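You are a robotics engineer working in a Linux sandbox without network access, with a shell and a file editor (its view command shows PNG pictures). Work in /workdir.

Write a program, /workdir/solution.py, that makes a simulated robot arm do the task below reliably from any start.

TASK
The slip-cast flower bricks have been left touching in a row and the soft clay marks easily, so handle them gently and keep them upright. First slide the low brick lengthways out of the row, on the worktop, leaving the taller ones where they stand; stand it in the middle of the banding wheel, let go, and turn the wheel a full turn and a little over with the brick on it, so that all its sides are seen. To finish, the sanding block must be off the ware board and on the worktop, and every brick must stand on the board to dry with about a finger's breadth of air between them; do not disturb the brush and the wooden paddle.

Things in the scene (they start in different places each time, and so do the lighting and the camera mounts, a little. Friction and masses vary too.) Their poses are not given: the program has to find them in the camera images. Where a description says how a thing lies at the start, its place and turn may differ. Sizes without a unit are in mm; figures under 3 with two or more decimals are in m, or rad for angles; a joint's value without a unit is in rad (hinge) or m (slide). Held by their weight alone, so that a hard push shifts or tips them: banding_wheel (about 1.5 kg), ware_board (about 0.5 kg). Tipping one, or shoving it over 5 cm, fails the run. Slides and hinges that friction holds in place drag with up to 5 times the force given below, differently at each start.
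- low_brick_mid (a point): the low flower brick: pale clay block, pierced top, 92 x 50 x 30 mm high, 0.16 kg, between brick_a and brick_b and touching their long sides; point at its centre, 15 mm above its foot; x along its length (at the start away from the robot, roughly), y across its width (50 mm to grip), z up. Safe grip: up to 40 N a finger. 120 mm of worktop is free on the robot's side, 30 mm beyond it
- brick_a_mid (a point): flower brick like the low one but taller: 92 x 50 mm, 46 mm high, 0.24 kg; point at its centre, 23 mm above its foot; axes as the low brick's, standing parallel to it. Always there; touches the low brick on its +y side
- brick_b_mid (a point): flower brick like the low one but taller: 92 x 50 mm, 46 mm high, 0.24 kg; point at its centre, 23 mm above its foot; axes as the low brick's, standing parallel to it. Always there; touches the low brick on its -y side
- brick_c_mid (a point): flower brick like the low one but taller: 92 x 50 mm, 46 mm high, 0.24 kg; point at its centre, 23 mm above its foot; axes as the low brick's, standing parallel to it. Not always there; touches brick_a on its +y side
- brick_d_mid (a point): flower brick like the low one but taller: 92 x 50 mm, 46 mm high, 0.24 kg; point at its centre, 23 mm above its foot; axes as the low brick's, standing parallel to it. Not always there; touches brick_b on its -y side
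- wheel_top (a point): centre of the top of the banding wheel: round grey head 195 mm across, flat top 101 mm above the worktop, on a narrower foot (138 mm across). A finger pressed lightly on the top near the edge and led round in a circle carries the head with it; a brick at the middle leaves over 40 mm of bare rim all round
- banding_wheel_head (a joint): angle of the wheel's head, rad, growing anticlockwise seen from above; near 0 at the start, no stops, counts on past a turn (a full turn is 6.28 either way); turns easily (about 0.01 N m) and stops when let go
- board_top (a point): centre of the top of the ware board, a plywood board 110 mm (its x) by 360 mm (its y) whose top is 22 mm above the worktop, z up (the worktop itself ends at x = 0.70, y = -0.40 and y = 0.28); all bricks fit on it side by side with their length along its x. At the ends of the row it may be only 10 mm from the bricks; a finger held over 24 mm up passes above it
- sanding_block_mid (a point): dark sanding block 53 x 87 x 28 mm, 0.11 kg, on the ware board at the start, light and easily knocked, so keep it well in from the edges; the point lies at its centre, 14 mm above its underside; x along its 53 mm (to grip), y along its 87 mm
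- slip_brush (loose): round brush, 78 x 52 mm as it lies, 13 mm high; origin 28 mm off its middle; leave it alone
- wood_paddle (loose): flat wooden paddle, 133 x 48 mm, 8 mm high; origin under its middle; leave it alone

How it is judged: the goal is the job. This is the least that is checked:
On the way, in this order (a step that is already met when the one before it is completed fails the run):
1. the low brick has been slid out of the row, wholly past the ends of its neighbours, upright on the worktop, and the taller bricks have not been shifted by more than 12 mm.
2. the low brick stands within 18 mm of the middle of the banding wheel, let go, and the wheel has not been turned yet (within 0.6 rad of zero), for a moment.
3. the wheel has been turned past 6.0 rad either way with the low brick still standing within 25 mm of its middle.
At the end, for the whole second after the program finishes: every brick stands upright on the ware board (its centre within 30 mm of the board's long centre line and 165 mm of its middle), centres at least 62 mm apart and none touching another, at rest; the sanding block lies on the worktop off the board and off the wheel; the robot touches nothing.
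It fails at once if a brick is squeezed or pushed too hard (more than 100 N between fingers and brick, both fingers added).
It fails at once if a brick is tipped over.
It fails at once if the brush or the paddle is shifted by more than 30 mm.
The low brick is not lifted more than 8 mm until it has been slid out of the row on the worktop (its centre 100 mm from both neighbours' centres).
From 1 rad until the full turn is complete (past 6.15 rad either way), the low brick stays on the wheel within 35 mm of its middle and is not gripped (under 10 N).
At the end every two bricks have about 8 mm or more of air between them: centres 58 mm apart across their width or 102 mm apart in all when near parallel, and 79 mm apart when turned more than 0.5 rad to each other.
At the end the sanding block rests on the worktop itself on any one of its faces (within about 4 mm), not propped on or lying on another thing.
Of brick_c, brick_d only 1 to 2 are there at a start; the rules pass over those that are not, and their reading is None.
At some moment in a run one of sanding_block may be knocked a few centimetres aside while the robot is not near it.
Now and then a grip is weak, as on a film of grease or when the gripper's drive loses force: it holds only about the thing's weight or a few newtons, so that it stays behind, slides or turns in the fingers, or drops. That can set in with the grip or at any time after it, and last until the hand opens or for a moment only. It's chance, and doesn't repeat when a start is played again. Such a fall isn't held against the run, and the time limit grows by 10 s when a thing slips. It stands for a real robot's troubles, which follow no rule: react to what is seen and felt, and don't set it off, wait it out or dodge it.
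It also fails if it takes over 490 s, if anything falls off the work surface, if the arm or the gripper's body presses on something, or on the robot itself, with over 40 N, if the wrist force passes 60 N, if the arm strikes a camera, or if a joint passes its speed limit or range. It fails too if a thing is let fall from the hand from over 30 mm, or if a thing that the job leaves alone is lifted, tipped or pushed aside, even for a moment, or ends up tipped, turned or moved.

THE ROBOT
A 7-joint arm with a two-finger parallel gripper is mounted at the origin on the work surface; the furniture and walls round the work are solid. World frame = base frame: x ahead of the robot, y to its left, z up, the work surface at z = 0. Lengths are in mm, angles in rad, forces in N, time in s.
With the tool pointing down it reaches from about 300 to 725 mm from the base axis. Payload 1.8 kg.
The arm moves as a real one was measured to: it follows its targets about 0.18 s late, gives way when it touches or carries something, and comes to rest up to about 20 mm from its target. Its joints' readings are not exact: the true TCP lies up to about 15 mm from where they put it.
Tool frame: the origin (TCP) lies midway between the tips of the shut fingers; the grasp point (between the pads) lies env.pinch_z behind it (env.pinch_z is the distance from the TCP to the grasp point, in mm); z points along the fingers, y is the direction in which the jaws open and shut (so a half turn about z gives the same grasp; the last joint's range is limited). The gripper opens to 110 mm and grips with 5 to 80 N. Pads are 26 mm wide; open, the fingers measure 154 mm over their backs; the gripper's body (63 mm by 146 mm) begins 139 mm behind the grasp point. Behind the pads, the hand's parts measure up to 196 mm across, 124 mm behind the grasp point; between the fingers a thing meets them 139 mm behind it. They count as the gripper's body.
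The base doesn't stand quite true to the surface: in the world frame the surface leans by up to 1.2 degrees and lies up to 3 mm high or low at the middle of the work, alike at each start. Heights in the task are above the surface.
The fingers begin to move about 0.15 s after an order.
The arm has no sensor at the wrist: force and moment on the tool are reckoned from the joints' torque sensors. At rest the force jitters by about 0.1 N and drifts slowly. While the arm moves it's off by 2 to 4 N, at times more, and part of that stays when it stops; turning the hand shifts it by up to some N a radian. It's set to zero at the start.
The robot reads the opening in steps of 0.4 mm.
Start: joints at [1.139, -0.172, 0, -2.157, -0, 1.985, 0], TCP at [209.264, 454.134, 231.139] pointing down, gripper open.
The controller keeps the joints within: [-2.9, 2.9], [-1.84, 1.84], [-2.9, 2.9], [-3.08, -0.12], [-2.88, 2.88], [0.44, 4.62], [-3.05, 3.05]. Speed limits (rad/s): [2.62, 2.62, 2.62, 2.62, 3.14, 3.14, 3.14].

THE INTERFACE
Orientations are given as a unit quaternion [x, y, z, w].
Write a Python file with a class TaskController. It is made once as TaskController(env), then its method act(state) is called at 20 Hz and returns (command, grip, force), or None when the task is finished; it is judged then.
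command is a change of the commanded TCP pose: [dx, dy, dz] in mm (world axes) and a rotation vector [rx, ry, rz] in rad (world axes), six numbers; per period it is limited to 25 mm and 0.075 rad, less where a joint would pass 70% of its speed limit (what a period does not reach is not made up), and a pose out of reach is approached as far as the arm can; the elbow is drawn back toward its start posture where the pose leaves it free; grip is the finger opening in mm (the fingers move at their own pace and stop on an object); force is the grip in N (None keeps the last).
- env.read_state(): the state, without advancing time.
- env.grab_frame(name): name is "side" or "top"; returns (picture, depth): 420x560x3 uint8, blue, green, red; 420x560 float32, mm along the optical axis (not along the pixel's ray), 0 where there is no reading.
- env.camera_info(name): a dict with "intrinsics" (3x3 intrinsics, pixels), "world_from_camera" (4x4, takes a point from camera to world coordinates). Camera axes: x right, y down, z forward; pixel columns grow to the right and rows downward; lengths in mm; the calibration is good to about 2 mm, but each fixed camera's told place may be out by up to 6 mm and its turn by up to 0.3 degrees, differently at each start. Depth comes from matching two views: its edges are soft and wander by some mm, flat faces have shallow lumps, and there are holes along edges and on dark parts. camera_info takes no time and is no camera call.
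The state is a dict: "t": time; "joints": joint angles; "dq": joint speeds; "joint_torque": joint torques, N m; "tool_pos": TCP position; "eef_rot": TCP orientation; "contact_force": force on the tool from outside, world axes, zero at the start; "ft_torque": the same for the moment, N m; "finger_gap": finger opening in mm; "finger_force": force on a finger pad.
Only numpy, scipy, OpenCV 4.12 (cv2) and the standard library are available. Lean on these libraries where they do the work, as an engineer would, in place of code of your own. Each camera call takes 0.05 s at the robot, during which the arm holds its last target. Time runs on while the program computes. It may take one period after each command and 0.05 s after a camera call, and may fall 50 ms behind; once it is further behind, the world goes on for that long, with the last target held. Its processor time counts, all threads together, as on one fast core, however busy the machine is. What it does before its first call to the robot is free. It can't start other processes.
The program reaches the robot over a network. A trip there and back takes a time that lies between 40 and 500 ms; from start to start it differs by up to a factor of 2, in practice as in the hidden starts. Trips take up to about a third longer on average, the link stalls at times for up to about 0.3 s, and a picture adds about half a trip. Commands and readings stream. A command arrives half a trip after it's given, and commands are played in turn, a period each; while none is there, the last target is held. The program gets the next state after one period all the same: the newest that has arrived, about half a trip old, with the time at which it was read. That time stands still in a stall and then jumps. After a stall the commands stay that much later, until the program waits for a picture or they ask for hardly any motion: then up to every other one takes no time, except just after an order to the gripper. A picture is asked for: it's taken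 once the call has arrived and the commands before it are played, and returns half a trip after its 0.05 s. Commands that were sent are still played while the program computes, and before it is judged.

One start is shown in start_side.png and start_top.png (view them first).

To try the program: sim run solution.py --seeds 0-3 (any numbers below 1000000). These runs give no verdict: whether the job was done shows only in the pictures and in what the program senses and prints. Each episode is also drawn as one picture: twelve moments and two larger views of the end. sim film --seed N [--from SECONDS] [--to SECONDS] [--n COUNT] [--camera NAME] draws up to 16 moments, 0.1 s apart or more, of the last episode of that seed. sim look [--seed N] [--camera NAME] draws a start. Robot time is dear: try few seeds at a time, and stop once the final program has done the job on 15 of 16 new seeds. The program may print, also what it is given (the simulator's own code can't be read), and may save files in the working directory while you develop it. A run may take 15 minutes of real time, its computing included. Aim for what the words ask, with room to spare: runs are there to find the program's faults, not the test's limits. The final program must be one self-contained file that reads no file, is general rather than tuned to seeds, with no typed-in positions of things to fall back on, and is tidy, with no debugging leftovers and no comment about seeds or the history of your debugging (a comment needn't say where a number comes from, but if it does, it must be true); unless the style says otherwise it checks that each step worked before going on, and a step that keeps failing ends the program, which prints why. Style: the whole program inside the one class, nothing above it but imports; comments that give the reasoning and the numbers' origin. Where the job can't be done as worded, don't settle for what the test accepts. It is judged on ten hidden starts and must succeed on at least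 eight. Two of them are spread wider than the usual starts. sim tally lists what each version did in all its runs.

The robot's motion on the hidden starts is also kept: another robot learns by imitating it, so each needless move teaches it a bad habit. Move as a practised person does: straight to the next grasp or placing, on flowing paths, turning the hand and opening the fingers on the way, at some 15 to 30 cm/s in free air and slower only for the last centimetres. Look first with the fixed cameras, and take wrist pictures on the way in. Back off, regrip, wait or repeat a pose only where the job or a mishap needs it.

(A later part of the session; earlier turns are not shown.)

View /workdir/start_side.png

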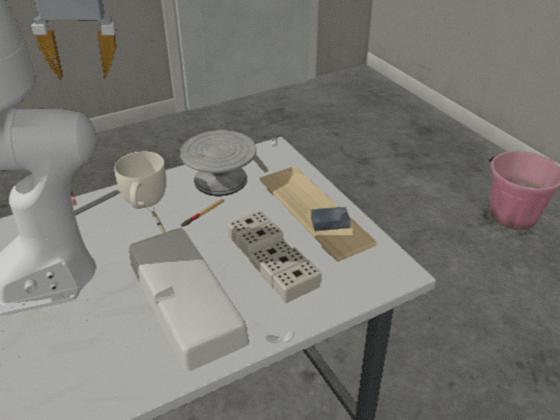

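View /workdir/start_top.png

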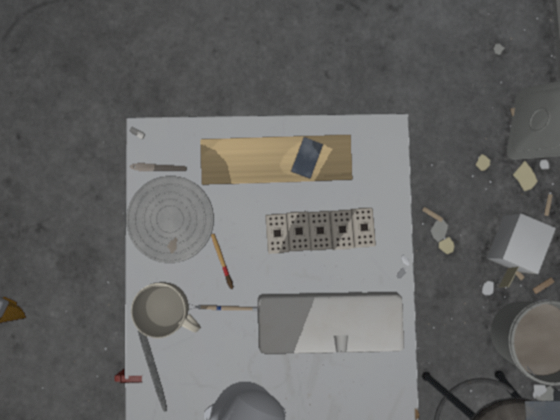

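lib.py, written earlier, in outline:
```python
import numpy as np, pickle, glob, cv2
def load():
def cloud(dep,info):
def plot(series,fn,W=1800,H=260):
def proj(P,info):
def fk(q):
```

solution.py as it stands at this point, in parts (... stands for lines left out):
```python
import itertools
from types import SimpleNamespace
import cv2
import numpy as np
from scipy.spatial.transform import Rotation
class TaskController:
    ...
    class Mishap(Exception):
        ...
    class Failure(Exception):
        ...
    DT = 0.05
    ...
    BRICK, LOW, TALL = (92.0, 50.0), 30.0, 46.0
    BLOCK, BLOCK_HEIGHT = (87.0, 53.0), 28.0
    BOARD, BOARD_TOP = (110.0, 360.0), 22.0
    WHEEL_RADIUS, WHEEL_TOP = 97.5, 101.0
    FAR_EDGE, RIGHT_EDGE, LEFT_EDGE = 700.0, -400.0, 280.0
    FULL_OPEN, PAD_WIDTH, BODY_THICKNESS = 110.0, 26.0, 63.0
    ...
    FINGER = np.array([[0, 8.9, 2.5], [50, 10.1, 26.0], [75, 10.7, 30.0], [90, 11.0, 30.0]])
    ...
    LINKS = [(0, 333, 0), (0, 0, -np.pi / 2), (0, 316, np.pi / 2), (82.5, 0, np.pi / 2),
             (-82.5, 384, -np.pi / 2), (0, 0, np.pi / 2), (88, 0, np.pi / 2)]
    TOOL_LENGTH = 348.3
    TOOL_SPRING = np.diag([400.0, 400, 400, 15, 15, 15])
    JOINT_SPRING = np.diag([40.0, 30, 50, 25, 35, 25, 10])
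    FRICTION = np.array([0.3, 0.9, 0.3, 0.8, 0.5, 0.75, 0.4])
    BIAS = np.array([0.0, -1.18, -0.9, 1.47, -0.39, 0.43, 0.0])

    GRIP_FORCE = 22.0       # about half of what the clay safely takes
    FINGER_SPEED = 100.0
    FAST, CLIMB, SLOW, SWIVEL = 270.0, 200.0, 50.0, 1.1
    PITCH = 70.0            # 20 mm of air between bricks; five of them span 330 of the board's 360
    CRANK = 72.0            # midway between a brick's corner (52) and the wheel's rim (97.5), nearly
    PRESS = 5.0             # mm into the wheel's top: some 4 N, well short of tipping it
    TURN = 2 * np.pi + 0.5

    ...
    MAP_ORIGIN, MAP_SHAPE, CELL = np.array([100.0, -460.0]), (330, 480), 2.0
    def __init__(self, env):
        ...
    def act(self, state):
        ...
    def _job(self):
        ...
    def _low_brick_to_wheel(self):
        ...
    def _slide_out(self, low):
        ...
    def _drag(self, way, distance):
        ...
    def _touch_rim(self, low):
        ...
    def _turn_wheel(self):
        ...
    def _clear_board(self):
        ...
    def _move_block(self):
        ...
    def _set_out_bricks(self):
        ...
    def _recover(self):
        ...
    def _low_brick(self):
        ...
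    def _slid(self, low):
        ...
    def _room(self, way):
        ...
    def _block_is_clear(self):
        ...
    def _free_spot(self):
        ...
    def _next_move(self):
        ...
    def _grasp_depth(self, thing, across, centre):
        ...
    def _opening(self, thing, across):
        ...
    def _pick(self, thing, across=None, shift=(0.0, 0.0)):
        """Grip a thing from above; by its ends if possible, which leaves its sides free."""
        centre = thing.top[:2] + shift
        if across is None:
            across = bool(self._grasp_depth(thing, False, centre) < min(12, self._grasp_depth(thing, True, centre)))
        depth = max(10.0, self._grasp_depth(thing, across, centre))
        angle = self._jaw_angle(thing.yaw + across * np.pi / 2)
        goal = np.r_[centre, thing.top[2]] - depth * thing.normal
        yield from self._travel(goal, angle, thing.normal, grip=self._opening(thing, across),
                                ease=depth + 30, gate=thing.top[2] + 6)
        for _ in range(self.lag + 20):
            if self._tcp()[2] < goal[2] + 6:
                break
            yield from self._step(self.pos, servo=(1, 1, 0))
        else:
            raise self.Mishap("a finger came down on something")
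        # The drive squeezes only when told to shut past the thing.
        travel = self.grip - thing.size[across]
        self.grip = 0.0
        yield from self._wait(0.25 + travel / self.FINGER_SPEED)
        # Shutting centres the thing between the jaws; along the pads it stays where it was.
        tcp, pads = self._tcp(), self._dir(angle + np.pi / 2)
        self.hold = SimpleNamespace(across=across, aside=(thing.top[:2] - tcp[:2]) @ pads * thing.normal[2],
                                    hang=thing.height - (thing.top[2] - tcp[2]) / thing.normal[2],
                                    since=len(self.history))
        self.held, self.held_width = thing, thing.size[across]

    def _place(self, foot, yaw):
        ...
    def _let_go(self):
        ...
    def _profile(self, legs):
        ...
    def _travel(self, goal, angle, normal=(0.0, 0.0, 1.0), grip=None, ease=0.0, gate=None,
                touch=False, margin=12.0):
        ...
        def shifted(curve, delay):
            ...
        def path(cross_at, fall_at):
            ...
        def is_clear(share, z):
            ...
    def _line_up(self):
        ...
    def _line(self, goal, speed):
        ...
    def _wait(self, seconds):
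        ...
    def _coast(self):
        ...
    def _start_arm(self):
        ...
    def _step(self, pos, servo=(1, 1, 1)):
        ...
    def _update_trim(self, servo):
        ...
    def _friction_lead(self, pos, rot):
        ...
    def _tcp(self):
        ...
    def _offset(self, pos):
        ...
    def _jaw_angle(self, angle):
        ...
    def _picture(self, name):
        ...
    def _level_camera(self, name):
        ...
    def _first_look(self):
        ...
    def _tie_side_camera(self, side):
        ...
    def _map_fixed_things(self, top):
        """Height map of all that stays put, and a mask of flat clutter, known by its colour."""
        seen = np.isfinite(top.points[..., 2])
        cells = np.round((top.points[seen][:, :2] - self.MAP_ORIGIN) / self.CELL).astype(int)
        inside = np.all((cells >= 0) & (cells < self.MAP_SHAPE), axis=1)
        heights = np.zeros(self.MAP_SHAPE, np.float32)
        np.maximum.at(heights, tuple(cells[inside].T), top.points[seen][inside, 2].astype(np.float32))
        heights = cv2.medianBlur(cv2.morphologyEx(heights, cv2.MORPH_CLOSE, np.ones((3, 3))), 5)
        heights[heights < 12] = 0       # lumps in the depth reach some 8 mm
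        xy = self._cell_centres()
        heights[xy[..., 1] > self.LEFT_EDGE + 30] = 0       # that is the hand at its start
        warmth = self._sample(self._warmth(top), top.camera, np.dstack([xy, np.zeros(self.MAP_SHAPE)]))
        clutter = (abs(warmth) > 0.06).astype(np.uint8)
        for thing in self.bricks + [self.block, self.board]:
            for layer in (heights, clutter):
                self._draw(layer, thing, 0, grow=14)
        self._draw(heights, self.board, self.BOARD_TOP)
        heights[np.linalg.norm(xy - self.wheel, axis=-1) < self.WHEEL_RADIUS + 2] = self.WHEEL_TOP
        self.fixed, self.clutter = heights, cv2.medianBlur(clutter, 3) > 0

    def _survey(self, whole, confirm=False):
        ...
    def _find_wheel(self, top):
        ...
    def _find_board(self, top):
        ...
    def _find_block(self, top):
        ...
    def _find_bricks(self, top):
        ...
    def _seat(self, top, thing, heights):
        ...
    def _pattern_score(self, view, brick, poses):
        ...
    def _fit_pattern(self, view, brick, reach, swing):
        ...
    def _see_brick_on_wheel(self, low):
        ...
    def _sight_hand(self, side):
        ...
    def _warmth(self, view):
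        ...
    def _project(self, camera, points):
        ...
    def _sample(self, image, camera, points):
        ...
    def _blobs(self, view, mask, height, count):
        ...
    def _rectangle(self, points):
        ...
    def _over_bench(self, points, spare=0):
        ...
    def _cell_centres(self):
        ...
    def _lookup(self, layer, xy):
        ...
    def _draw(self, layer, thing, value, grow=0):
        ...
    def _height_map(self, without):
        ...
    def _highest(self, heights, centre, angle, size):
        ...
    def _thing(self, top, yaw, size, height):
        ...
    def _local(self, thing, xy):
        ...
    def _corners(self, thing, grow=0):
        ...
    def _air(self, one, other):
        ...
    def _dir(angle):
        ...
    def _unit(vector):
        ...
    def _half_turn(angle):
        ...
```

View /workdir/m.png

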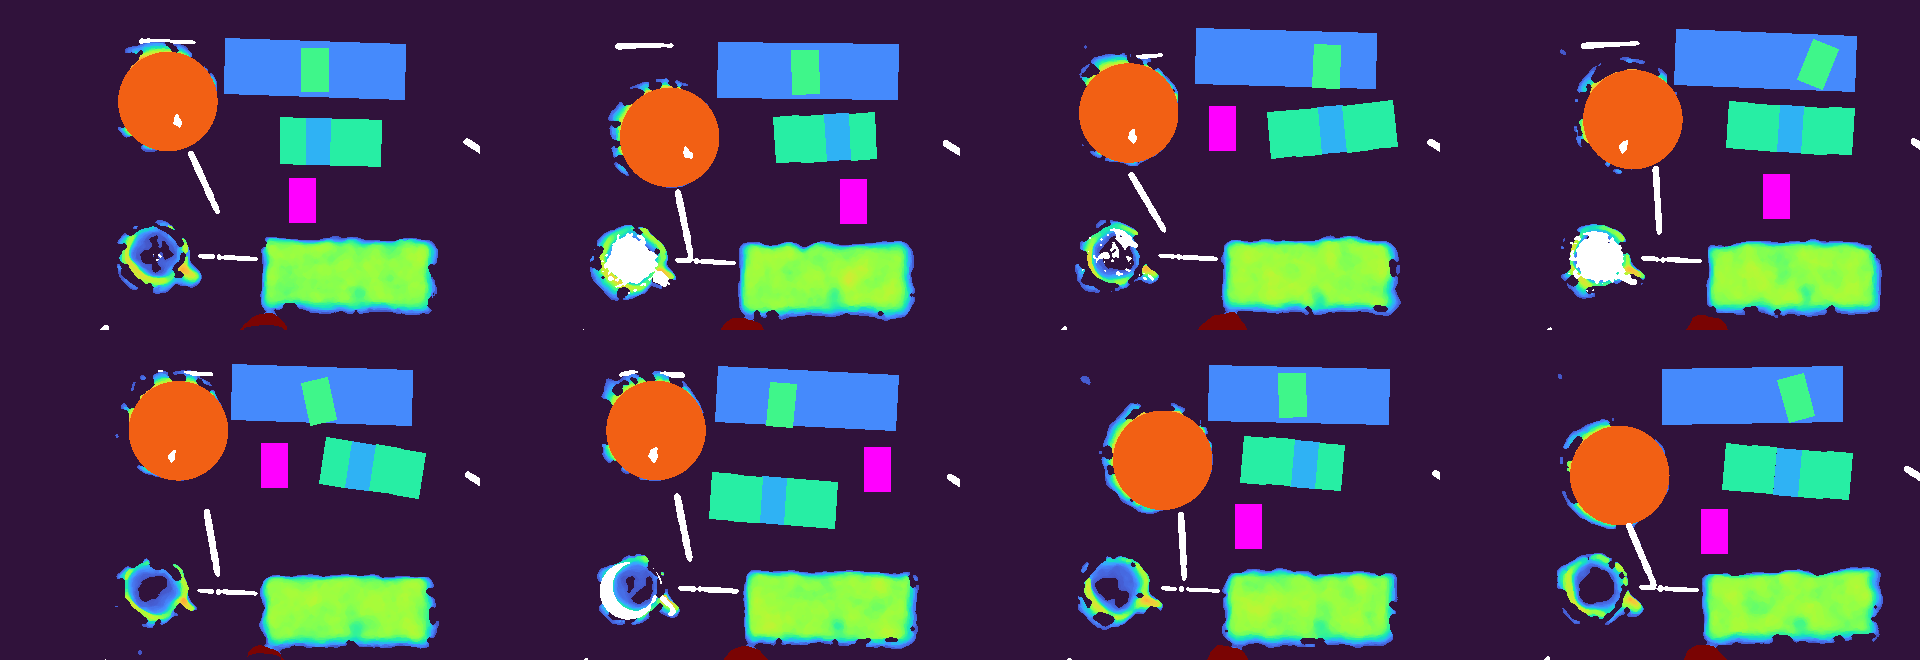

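```bash
cd /workdir; python3 - <<'E'
s=open('solution.py').read()
s=s.replace('''        # The drive squeezes only when told to shut past the thing.
        travel = self.grip - thing.size[across]
        self.grip = 0.0
        yield from self._wait(0.25 + travel / self.FINGER_SPEED)
''','''        # Shut in steps, so that the pads meet the clay softly, and past the thing, to squeeze.
        while self.grip > thing.size[across] - 4:
            self.grip -= 6
            yield from self._wait(self.DT)
        self.grip -= 20
        yield from self._wait(0.25)
''')
s=s.replace("FINGER_SPEED = 100.0","FINGER_SPEED = 250.0    # measured 380 at most, less at both ends of the stroke")
s=s.replace('''        heights[np.linalg.norm(xy - self.wheel, axis=-1) < self.WHEEL_RADIUS + 2] = self.WHEEL_TOP
''','''        heights[rim < 2] = self.WHEEL_TOP
''').replace('''        self._draw(heights, self.board, self.BOARD_TOP)
''','''        rim = np.linalg.norm(xy - self.wheel, axis=-1) - self.WHEEL_RADIUS
        heights[rim < 25] = 0
        self._draw(heights, self.board, self.BOARD_TOP)
''')
open('solution.py','w').write(s)
E
cat > wrap.txt <<'E'

import pickle, copy, traceback
Base=TaskController
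class TaskController(Base):
    def __init__(s,env):
        super().__init__(env); s.log=[]; s.pics=[]; s.ev=[]
        np.set_printoptions(suppress=True,precision=1,linewidth=200)
    def say(s,*a):
        s.ev.append((len(s.log),s.state['t'],' '.join(str(x) for x in a)))
    def act(s,st):
        try: c=super().act(st)
        except Exception: print(traceback.format_exc()); c=None
        if c is not None: s.log.append(dict(st=st,pos=s.pos.copy(),tcp=s._tcp(),sent=s.sent_pos.copy(),rot=s.sent_rot.as_quat(),want=s.history[-1][0],lead=s.lead.copy(),trim=s.trim.copy(),err=s.error.copy(),lag=s.lag,head=s.heading.copy(),q=s.joints.copy(),grip=s.grip,held=s.held is not None,angle=s.angle))
        else:
            info={n:s.env.camera_info(n) for n in('top','side')}
            name='data/r_%d.pkl'%round(100*info['top']['world_from_camera'][0,3])
            try:
                L=np.array(sorted([np.r_[s._local(s.board,b.top[:2]),b.top[2],100*(b.yaw-s.board.yaw)] for b in s.bricks],key=lambda a:a[1]))
                print(name,'pitch',np.diff(L[:,1]),'along',L[:,0],'z',L[:,2],'yaw',L[:,3],'block',s.block.top)
            except Exception: pass
            pickle.dump(dict(log=s.log,pics=s.pics,ev=s.ev,info=info),open(name,'wb'))
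        return c
    def _picture(s,name):
        g=s.env.grab_frame
        class E:
            def grab_frame(_,n):
                f=env.grab_frame(n); s.pics.append((n,f,env.read_state(),len(s.log))); return f
            def read_state(_): return env.read_state()
        env=s.env; s.env=E()
        try: return super()._picture(name)
        finally: s.env=env
    def _pick(s,t,*a,**k):
        s.say('pick',t.top,round(t.yaw,2),t.normal*100); yield from super()._pick(t,*a,**k); s.say(' picked tcp',s._tcp(),'err',s._tcp()-s.pos,'hang %.1f'%s.hold.hang,s.hold.across)
    def _let_go(s):
        s.say(' letgo tcp',s._tcp(),'err',s._tcp()-s.pos,'F',s.state['contact_force'],'gap',round(s.state['finger_gap'],1),round(s.state['finger_force'],1)); yield from super()._let_go()
    def _line_up(s):
        n=len(s.log);e=s.error.copy(); yield from super()._line_up()
        if len(s.log)>n: s.say('  lineup',len(s.log)-n,e)
    def _drag(s,w,d):
        yield from super()._drag(w,d); s.say(' dragged',d,s._slid(s.held),s._local(s.row,s.held.top[:2]))
    def _sight_hand(s,v):
        r=super()._sight_hand(v); s.say('sight',r,s.sightings[-1] if s.sightings else '',s._tcp()); return r
    def _see_brick_on_wheel(s,low):
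        r=super()._see_brick_on_wheel(low); s.say('onwheel',low.top[:2]-s.wheel,round(low.yaw,2)); return r
    def _survey(s,*a,**k):
        old=[b.top.copy() for b in s.bricks]+[s.block.top.copy()]
        try: super()._survey(*a,**k)
        finally: s.say('survey moved',*[(b.top-o)[:2] for b,o in zip(s.bricks+[s.block],old)])
E
cat > go.sh <<'E'
cat solution.py wrap.txt > dev.py; sim run dev.py --seeds $1
E
cat > show.py <<'E'
from lib import *
import sys
d=pickle.load(open(f'data/r_{sys.argv[1]}.pkl','rb'));L=d['log']
for e in d['ev']: print('%5.1f %5.1f'%(e[0]*.05,e[1]),e[2])
a,b=(int(float(x)*20) for x in sys.argv[2:4]) if len(sys.argv)>2 else (0,len(L));L=L[a:b]
t=(a+np.arange(len(L)))*.05;g=lambda k:np.array([l[k] for l in L]);s=lambda k:np.array([l['st'][k] for l in L])
plot([('z plan,tcp,gap,ff',t,np.c_[g('pos')[:,2],g('tcp')[:,2],s('finger_gap'),s('finger_force')]),('speed',t,np.linalg.norm(np.gradient(s('tool_pos'),axis=0),axis=1).clip(0,22)*20),('err',t,g('err').clip(-12,12)),('trim,lag',t,np.c_[g('trim'),g('lag')]),('lead',t,g('lead')[:,:3]),('F',t,s('contact_force'))],'pl.png',H=240)
E
sh go.sh 0
```

```text
seed 0: ran (115.13 s, 2.22 s of it while the program computed)
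  peaks (forces smoothed over 0.04 s; joint_speed as a share of its limit): {'wrist_N': 24.61, 'joint_speed': 0.44}
  printed:
    17 s: the low brick is not seen on the wheel
    28 s: the low brick is not seen on the wheel
    40 s: the low brick is not seen on the wheel
    84 s: the hand has run into something
    Done at 113 s: wheel turned 6.91 rad, 4 bricks on the board
    data/r_38368.pkl pitch [67.6 75.3 70.6] along [-1.7 -1.8 -4.2 -1.7] z [68. 68. 68. 52.] yaw [-0.7 -0.1 -0.1  0.5] block [ 353.7 -135.3   28. ]
seed 0 drawn, picture: /workdir/pics/film_11_0.png
1 run
```

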